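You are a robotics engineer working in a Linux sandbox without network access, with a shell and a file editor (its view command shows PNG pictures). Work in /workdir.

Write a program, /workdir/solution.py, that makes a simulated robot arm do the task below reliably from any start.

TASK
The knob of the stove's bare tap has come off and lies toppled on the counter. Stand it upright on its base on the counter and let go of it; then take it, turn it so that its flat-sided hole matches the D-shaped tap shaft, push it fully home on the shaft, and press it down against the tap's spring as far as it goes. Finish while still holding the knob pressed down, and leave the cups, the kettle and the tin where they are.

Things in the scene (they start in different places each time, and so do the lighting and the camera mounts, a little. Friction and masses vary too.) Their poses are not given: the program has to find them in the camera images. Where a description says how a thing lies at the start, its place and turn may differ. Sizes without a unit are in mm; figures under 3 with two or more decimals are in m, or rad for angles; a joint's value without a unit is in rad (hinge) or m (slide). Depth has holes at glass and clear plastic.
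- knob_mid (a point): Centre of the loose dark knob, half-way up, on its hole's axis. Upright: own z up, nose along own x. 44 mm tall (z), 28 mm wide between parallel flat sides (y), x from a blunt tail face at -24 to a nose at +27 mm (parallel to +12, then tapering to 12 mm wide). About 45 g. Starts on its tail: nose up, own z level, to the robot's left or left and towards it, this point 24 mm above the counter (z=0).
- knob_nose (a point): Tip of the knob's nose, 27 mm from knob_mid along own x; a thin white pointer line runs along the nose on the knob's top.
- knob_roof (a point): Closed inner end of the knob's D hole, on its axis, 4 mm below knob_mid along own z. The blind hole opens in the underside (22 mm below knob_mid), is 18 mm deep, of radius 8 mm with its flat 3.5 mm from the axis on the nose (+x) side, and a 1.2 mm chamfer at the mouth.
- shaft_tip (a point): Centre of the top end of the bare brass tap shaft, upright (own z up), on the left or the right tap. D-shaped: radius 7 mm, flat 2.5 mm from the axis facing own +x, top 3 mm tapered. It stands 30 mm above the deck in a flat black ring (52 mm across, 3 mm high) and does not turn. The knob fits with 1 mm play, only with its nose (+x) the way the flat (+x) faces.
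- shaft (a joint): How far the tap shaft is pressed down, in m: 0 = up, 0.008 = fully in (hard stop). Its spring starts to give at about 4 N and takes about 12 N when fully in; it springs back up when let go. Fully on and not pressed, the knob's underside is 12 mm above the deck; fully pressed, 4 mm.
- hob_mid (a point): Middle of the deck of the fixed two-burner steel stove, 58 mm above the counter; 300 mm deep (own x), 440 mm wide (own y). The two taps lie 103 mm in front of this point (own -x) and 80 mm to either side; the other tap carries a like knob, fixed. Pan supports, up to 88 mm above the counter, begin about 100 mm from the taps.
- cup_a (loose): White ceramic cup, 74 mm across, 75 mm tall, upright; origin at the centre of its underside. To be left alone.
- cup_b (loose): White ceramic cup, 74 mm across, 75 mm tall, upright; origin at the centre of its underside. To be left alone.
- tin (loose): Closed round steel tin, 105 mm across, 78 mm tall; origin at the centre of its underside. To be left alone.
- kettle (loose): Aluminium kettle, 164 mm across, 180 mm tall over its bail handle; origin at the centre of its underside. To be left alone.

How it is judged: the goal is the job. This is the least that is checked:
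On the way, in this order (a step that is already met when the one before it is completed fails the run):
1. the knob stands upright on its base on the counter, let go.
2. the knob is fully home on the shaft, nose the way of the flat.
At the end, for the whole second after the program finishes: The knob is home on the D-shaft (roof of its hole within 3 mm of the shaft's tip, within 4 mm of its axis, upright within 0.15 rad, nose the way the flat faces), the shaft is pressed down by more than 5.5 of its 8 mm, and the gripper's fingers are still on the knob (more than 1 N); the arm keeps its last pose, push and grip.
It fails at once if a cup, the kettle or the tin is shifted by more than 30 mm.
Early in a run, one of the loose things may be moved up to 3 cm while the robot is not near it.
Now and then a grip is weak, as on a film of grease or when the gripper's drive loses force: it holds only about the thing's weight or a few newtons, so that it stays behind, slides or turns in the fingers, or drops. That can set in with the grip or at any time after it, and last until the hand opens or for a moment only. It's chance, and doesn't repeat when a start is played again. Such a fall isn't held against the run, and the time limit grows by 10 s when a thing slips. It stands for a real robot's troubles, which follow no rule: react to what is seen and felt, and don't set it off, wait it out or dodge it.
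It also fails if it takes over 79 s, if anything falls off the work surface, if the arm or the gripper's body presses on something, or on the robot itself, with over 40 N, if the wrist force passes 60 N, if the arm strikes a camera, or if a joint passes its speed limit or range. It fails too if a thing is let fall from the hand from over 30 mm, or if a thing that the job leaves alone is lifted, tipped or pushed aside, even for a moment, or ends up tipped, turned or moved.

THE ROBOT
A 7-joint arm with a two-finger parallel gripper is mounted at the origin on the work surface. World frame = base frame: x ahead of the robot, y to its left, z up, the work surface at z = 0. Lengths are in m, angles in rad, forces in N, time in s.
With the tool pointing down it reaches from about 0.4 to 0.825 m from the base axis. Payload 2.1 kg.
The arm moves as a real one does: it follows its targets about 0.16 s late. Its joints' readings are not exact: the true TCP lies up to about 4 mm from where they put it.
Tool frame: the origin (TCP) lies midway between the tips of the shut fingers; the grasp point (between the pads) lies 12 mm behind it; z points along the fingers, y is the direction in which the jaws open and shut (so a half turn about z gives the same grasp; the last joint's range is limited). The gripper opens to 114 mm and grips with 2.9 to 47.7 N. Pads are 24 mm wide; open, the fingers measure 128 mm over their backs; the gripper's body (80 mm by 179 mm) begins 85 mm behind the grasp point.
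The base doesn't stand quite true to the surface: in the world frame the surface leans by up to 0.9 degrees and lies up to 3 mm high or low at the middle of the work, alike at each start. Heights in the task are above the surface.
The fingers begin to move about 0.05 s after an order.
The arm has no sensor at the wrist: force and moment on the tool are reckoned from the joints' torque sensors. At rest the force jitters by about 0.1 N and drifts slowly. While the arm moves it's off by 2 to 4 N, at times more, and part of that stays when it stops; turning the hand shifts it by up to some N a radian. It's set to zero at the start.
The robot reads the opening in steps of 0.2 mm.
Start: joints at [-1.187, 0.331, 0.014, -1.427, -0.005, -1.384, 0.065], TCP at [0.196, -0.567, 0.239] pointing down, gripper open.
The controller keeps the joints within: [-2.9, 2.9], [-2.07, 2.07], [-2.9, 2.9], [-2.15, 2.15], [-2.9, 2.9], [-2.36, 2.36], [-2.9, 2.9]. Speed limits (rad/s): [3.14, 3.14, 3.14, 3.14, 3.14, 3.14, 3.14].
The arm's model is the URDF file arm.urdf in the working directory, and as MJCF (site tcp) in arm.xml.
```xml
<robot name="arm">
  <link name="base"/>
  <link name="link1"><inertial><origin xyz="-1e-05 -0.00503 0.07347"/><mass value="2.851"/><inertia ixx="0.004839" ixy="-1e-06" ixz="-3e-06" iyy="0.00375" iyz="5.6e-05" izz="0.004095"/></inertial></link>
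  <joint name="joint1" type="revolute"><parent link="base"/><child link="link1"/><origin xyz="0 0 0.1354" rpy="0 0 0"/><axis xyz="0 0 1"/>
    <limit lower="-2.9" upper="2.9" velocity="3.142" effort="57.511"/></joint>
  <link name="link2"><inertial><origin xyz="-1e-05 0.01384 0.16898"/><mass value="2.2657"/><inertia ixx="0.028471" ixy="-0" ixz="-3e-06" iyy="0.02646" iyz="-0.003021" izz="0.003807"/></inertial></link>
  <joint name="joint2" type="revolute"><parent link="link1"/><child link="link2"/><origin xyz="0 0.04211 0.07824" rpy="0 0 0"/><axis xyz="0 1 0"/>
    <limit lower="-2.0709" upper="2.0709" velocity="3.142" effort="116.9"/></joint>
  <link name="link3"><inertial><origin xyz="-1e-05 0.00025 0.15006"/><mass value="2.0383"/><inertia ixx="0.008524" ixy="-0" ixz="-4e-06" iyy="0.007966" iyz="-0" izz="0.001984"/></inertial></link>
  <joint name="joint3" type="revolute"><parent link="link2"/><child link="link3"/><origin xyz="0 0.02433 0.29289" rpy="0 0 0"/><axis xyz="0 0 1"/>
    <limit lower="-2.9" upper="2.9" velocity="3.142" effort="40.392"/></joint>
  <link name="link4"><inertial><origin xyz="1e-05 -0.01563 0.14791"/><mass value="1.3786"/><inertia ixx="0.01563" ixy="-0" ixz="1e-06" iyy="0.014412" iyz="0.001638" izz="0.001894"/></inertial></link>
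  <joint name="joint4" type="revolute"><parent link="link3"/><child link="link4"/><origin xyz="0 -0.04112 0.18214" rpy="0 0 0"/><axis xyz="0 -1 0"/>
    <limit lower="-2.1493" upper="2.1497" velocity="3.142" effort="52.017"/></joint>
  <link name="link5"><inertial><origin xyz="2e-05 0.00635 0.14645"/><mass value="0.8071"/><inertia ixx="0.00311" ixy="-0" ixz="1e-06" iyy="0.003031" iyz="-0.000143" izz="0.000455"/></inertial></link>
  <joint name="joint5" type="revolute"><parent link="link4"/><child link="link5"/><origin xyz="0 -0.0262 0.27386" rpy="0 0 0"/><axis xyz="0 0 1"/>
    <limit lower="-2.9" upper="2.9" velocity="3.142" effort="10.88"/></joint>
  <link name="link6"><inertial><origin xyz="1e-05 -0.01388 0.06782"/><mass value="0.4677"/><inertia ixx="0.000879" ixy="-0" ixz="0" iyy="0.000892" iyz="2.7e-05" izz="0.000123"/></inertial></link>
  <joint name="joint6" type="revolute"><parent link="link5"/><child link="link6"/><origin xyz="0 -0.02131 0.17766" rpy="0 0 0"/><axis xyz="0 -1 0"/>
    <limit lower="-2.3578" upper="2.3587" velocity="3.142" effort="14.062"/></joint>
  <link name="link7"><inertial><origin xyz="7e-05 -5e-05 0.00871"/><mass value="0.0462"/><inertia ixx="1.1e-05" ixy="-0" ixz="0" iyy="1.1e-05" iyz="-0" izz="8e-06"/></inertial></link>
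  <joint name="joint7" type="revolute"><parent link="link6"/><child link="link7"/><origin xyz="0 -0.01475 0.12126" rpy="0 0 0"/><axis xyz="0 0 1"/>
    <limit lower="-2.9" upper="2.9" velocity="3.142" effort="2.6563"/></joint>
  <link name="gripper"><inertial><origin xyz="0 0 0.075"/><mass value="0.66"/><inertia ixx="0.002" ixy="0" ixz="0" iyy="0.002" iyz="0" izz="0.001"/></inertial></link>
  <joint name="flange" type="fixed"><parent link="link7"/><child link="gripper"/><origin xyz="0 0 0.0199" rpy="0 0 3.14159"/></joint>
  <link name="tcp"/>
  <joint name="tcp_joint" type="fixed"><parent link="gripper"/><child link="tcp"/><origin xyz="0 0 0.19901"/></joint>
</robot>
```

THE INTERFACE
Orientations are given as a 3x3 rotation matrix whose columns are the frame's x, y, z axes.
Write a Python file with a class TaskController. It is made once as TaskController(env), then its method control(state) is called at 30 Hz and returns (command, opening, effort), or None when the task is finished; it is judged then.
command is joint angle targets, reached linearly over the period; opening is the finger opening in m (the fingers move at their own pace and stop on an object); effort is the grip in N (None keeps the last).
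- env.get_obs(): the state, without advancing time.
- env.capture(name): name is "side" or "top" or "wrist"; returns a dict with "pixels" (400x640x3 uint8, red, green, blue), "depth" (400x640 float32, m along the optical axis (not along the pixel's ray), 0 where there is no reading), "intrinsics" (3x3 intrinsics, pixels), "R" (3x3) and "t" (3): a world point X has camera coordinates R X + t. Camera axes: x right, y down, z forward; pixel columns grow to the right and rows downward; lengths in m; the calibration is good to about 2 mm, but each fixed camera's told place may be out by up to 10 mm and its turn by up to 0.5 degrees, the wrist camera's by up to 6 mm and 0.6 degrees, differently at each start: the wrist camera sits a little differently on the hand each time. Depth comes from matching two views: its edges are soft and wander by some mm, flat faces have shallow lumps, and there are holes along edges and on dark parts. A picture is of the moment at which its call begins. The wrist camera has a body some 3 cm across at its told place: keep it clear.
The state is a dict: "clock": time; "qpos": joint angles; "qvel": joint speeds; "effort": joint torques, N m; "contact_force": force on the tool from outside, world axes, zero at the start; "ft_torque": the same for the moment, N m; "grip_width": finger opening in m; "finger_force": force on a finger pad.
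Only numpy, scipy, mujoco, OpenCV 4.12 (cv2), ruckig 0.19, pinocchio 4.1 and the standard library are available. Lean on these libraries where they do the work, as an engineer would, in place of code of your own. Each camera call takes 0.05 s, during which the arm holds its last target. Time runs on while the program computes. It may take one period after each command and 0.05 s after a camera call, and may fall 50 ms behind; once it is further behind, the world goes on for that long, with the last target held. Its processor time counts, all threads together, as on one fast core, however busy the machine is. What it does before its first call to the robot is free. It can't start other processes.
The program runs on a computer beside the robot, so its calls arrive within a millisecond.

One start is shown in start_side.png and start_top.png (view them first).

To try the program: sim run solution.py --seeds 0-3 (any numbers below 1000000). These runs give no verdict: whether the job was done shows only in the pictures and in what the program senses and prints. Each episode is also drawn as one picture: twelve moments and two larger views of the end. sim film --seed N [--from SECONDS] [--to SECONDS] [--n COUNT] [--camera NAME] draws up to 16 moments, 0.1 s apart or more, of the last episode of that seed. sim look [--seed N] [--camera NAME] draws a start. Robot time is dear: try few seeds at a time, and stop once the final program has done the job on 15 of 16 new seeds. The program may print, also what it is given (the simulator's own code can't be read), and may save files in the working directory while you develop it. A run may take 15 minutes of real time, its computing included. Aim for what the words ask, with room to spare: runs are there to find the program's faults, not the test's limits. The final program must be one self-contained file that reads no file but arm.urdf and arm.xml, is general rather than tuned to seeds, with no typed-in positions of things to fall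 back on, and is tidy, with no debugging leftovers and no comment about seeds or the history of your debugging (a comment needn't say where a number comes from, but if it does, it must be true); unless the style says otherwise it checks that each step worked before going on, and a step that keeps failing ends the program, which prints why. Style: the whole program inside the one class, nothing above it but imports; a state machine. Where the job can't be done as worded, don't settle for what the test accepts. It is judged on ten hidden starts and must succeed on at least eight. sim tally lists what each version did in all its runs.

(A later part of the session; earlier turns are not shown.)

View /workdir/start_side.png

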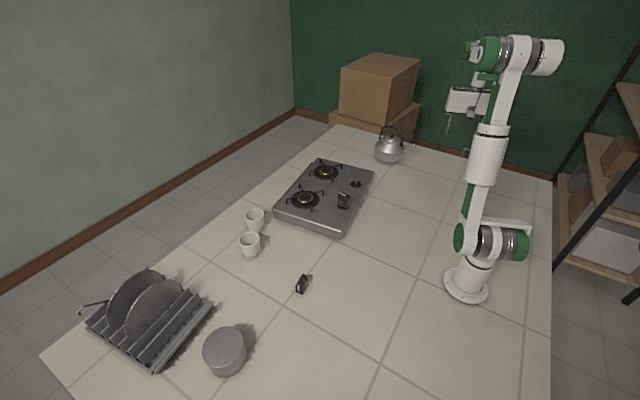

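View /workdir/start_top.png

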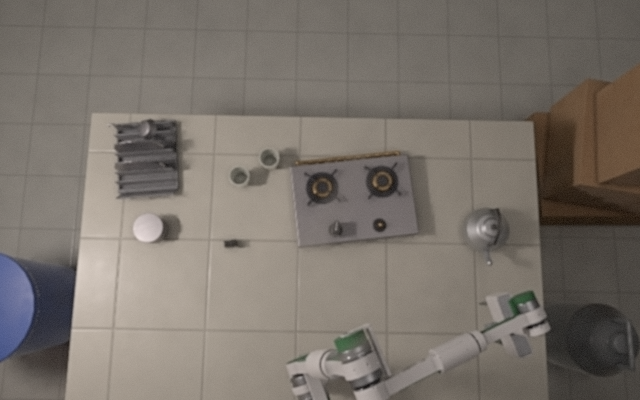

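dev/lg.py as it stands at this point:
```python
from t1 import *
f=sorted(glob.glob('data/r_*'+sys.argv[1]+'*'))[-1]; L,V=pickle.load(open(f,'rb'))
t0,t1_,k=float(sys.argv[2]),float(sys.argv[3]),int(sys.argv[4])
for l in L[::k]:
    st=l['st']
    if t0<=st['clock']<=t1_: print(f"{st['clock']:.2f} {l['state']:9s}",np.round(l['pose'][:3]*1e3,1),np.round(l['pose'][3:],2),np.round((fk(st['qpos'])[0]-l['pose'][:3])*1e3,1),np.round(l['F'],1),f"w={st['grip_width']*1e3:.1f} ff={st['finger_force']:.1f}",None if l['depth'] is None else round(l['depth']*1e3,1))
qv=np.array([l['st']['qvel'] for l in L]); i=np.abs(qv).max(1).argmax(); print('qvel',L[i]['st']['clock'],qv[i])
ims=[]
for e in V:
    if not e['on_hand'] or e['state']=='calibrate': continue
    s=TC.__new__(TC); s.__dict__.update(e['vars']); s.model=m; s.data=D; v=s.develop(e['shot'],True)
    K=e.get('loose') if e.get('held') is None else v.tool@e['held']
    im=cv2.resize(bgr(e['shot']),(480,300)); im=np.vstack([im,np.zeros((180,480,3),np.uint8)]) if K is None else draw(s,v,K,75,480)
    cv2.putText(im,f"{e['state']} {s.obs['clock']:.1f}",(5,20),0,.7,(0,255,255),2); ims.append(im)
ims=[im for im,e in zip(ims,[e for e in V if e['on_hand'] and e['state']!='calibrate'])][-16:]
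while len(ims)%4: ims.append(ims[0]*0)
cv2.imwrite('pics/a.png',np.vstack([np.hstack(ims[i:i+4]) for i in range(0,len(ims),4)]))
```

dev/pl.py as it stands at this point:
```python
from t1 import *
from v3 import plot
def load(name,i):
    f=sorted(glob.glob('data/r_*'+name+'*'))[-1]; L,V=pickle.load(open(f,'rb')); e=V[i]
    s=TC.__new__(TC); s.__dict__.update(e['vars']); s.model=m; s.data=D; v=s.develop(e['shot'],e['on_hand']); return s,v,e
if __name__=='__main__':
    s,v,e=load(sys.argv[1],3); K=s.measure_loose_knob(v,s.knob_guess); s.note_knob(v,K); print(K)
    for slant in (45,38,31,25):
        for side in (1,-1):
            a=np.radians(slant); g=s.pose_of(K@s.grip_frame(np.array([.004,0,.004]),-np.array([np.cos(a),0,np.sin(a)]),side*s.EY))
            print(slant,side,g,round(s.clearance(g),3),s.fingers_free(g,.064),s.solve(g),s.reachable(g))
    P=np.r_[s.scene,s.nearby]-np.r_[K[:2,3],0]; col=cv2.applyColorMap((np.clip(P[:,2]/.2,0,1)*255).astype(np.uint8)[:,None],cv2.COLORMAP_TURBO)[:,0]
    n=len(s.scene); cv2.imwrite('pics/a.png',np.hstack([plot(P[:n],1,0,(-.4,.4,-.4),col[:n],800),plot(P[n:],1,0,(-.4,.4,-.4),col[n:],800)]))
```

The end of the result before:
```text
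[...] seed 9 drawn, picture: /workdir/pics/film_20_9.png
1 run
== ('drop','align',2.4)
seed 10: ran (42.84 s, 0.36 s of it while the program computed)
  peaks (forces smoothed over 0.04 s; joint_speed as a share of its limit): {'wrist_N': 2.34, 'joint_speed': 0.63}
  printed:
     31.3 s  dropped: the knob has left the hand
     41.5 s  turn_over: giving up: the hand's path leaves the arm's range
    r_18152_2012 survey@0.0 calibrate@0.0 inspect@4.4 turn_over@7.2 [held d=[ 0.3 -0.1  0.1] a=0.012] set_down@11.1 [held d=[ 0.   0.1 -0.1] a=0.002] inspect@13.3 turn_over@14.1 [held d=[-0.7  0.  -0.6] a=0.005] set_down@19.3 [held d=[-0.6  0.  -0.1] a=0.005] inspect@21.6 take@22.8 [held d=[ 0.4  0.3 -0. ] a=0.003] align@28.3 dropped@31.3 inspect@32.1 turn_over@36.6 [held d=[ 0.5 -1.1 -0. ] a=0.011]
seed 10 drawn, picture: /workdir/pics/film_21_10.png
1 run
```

View /workdir/pics/film_18_7.png

View /workdir/pics/film_19_8.png

View /workdir/pics/film_21_10.png

```bash
cd /workdir/dev; ls -la ../data; python lg.py 18152_2012 36 42 10; cp ../pics/a.png ../pics/b.png; python pl.py 18152_2012
```

View /workdir/pics/a.png

View /workdir/pics/b.png

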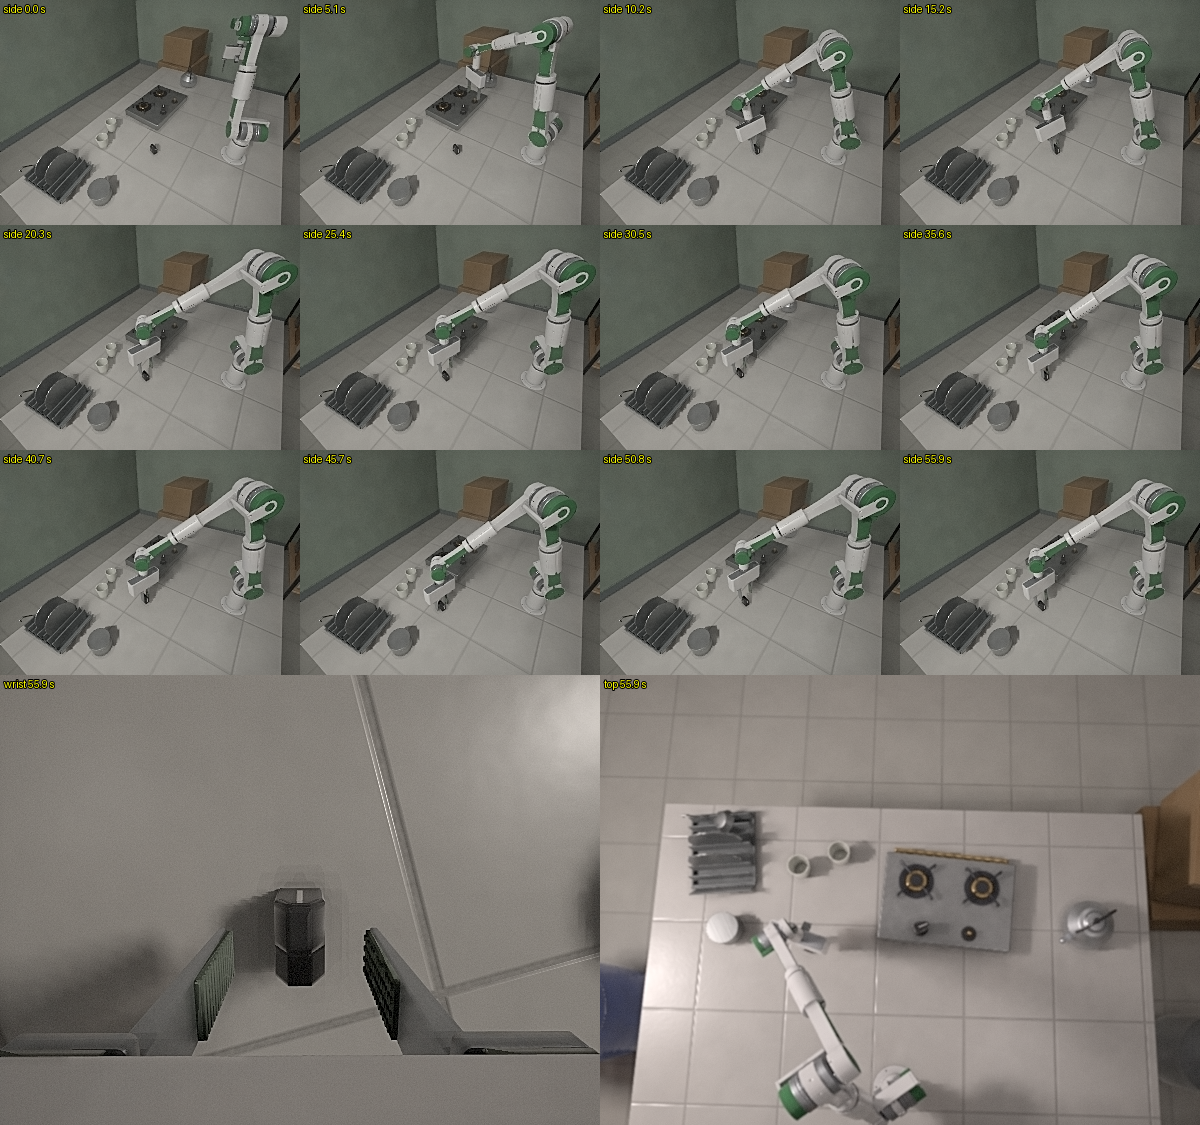

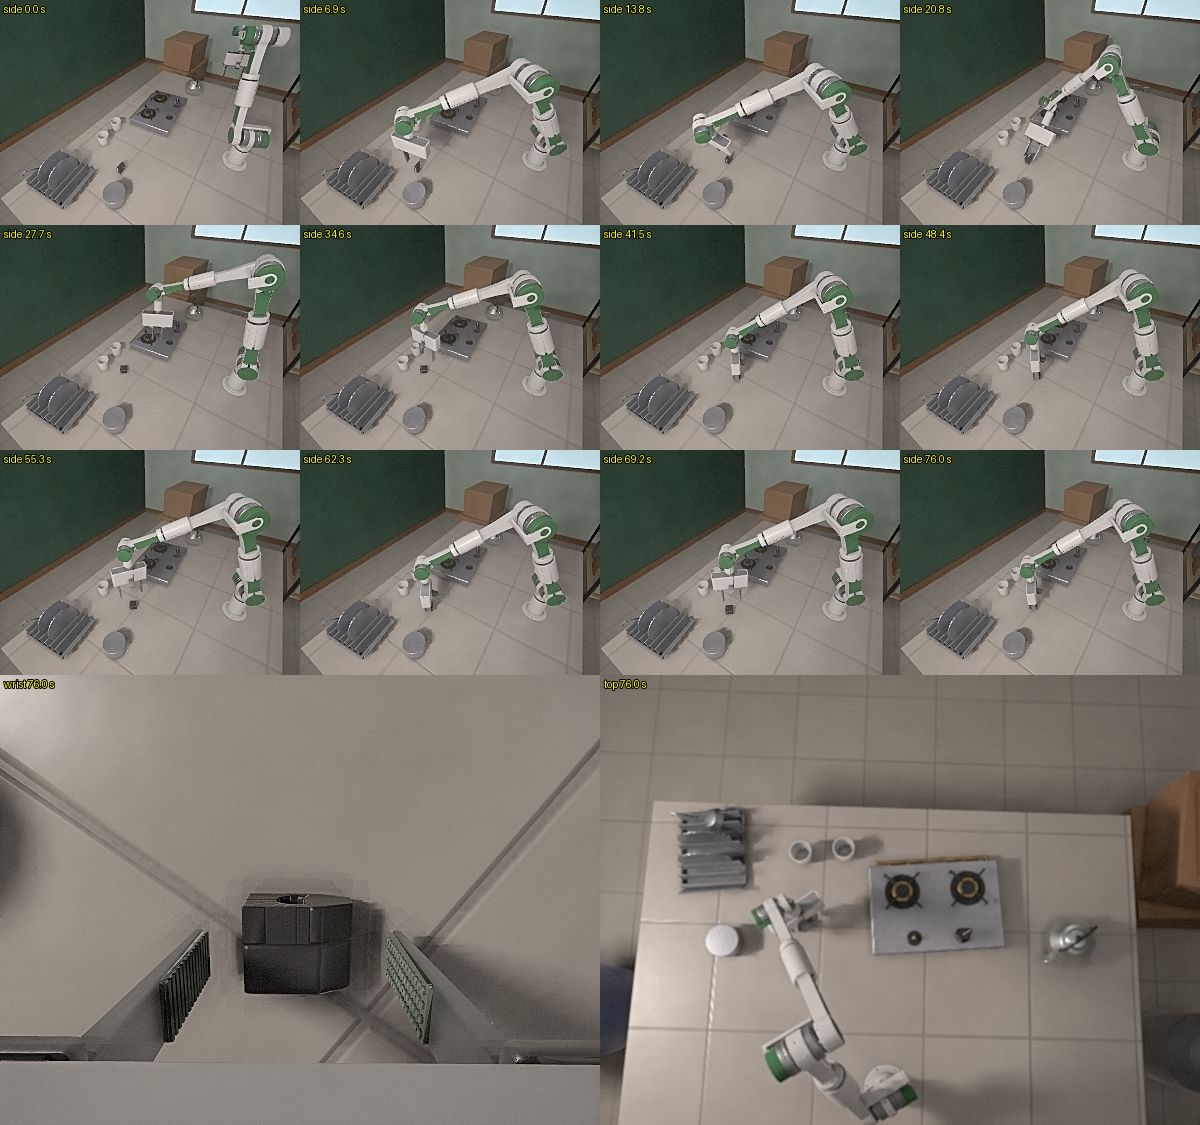

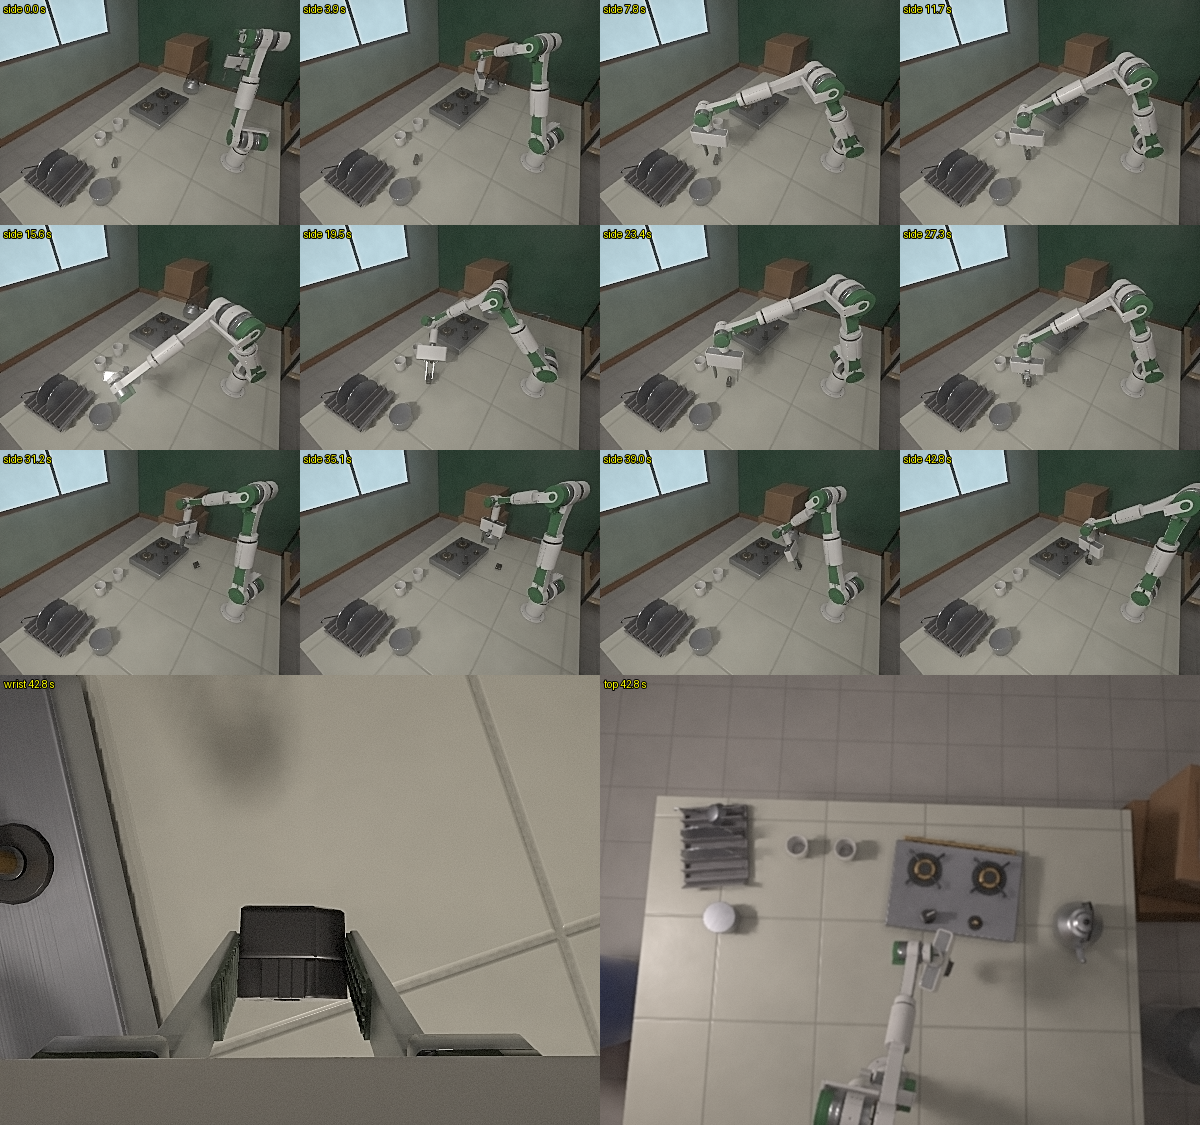

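```text
total 588940
drwxr-xr-x 2 agent agent     4096 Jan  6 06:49 .
drwxr-xr-x 5 agent agent     4096 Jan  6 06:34 ..
-rw-r--r-- 1 agent agent 25353938 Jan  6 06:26 p1_2720.pk
-rw-r--r-- 1 agent agent 25353938 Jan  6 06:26 p1_3551.pk
-rw-r--r-- 1 agent agent 25353938 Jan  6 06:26 p1_4096.pk
-rw-r--r-- 1 agent agent 31517586 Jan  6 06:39 r_17554_273.pk
-rw-r--r-- 1 agent agent 31366124 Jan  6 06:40 r_17642_854.pk
-rw-r--r-- 1 agent agent 31395910 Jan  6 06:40 r_17643_9071.pk
-rw-r--r-- 1 agent agent 31411050 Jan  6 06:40 r_17646_459.pk
-rw-r--r-- 1 agent agent 10613653 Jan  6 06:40 r_17655_369.pk
-rw-r--r-- 1 agent agent 40252772 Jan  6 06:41 r_17663_7744.pk
-rw-r--r-- 1 agent agent 31323926 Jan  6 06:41 r_17677_2604.pk
-rw-r--r-- 1 agent agent 63468218 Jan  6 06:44 r_17848_369.pk
-rw-r--r-- 1 agent agent 67108864 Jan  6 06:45 r_17948_305.pk
-rw-r--r-- 1 agent agent 67108864 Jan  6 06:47 r_18042_8737.pk
-rw-r--r-- 1 agent agent 40190306 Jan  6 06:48 r_18096_2941.pk
-rw-r--r-- 1 agent agent 48950450 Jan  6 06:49 r_18152_2012.pk
-rw-r--r-- 1 agent agent  5377840 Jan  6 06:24 s0_0_60668.pk
-rw-r--r-- 1 agent agent  5377840 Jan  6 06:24 s0_1_61486.pk
-rw-r--r-- 1 agent agent  5377840 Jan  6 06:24 s0_2_61506.pk
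-rw-r--r-- 1 agent agent  5377840 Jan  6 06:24 s0_3_61508.pk
-rw-r--r-- 1 agent agent  5377840 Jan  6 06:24 s0_4_65042.pk
-rw-r--r-- 1 agent agent  5377840 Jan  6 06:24 s0_5_65602.pk
36.38 inspect   [ 351.1 -274.1  114.7] [-3.03  0.    0.  ] [-2.4 -1.2  0.6] [-0.9 -0.2  2.2] w=113.5 ff=0.0 None
36.83 turn_over [ 349.  -274.2  112.7] [-3.03 -0.03 -0.  ] [1.1 0.3 2. ] [-1.1 -0.5  2.2] w=113.0 ff=0.0 None
37.16 turn_over [ 310.5 -277.    76.5] [-3.02 -0.53 -0.01] [19.8 -0.3 17.4] [-1.9 -0.2  2. ] w=87.1 ff=0.0 None
37.49 turn_over [ 308.8 -277.1   74.9] [-3.02 -0.55 -0.01] [ 3.3  1.8 -1.5] [-1.4 -0.3  0.3] w=86.9 ff=0.0 None
37.83 turn_over [ 308.8 -277.1   66.2] [-3.02 -0.55 -0.01] [0.9 0.3 8. ] [-2.   0.7  0.4] w=86.9 ff=0.0 None
38.16 turn_over [ 308.8 -277.1   29.6] [-3.02 -0.55 -0.01] [ 1.5 -0.1 20.8] [-1.9 -1.   1.3] w=86.9 ff=0.0 None
38.49 turn_over [ 308.8 -277.1   14.9] [-3.02 -0.55 -0.01] [0.1 0.1 4.3] [-2.1 -0.3  0.1] w=86.9 ff=0.0 None
38.83 turn_over [ 308.8 -277.1   14.9] [-3.02 -0.55 -0.01] [ 0.1 -0.1  0.2] [-1.6 -1.   0. ] w=76.7 ff=0.0 None
39.16 turn_over [ 308.8 -277.1   15.5] [-3.02 -0.55 -0.01] [ 0.  -0.1 -0.5] [-1.6 -0.7  0.8] w=50.8 ff=40.0 95.9
39.49 turn_over [ 308.8 -277.1   30.9] [-3.02 -0.55 -0.01] [-2.8  1.  -8.7] [-2.1  0.4 -1.6] w=50.8 ff=40.0 88.8
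39.88 turn_over [ 308.8 -277.1   39.2] [-3.02 -0.55 -0.01] [-0.6  0.1 -8.4] [-2.6 -0.7 -1.3] w=50.8 ff=40.0 79.9
40.21 turn_over [ 308.9 -277.1  100. ] [-3.02 -0.55 -0.01] [ -0.3  -0.3 -32.1] [-1.9 -0.8 -1.3] w=50.8 ff=40.0 42.8
40.54 turn_over [ 310.6 -273.9  106.6] [-2.99 -0.54 -0.01] [-1.8 -3.4 -1.2] [-1.2 -0.7 -0.4] w=50.8 ff=40.0 5.3
40.88 turn_over [ 319.4 -257.9  106.6] [-2.8  -0.49 -0.01] [ -5.6 -11.1   0.2] [-2.3 -1.5 -0.8] w=50.8 ff=40.0 3.7
41.21 turn_over [ 337.9 -224.4  106.6] [-2.42 -0.38 -0.  ] [-10.9 -20.3   0.4] [-2.1 -0.8 -0.3] w=50.8 ff=40.0 3.5
41.54 turn_over [ 362.8 -179.   106.6] [-1.9  -0.23 -0.  ] [-12.5 -23.    0.7] [-2.4 -0.9 -0.3] w=50.8 ff=40.0 2.9
qvel 0.9167 [ 1.0544  0.0583  0.0973 -0.2025 -0.0214  0.2488  1.9826]
[[ 0.0088  0.8954 -0.4451  0.5846]
 [ 0.0014  0.4451  0.8955  0.3791]
 [ 1.     -0.0085  0.0027  0.026 ]
 [ 0.      0.      0.      1.    ]]
45 1 [0.5865 0.3751 0.0215 2.0406 0.7827 0.012 ] 0.0 True [ 0.9147  0.9168  0.0172 -1.2616 -0.6992 -1.4341 -0.8369] True
45 -1 [ 0.5865  0.3751  0.0215 -1.101  -0.7827 -0.012 ] 0.001 True [ 0.9147  0.9168  0.0172 -1.2616 -0.6992 -1.4341  2.3047] True
38 1 [0.586  0.3761 0.0205 2.0387 0.6605 0.0108] 0.006 True [ 0.8808  0.8637  0.0172 -1.292  -0.6166 -1.356  -0.8902] True
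38 -1 [ 0.586   0.3761  0.0205 -1.1029 -0.6605 -0.0108] 0.006 True [ 0.8808  0.8637  0.0172 -1.292  -0.6166 -1.356   2.2514] True
31 1 [0.5855 0.3771 0.0197 2.0372 0.5383 0.0099] 0.009 True [ 0.842   0.816   0.0172 -1.319  -0.5264 -1.2824 -0.9552] True
31 -1 [ 0.5855  0.3771  0.0197 -1.1044 -0.5383 -0.0099] 0.009 True [ 0.842   0.816   0.0172 -1.319  -0.5264 -1.2824  2.1863] True
25 1 [0.585  0.3781 0.0191 2.036  0.4336 0.0094] 0.018 True [ 0.8051  0.7803  0.0172 -1.3391 -0.4417 -1.2245 -1.021 ] True
25 -1 [ 0.585   0.3781  0.0191 -1.1056 -0.4336 -0.0094] 0.018 True [ 0.8051  0.7803  0.0172 -1.3391 -0.4417 -1.2245  2.1206] True
```

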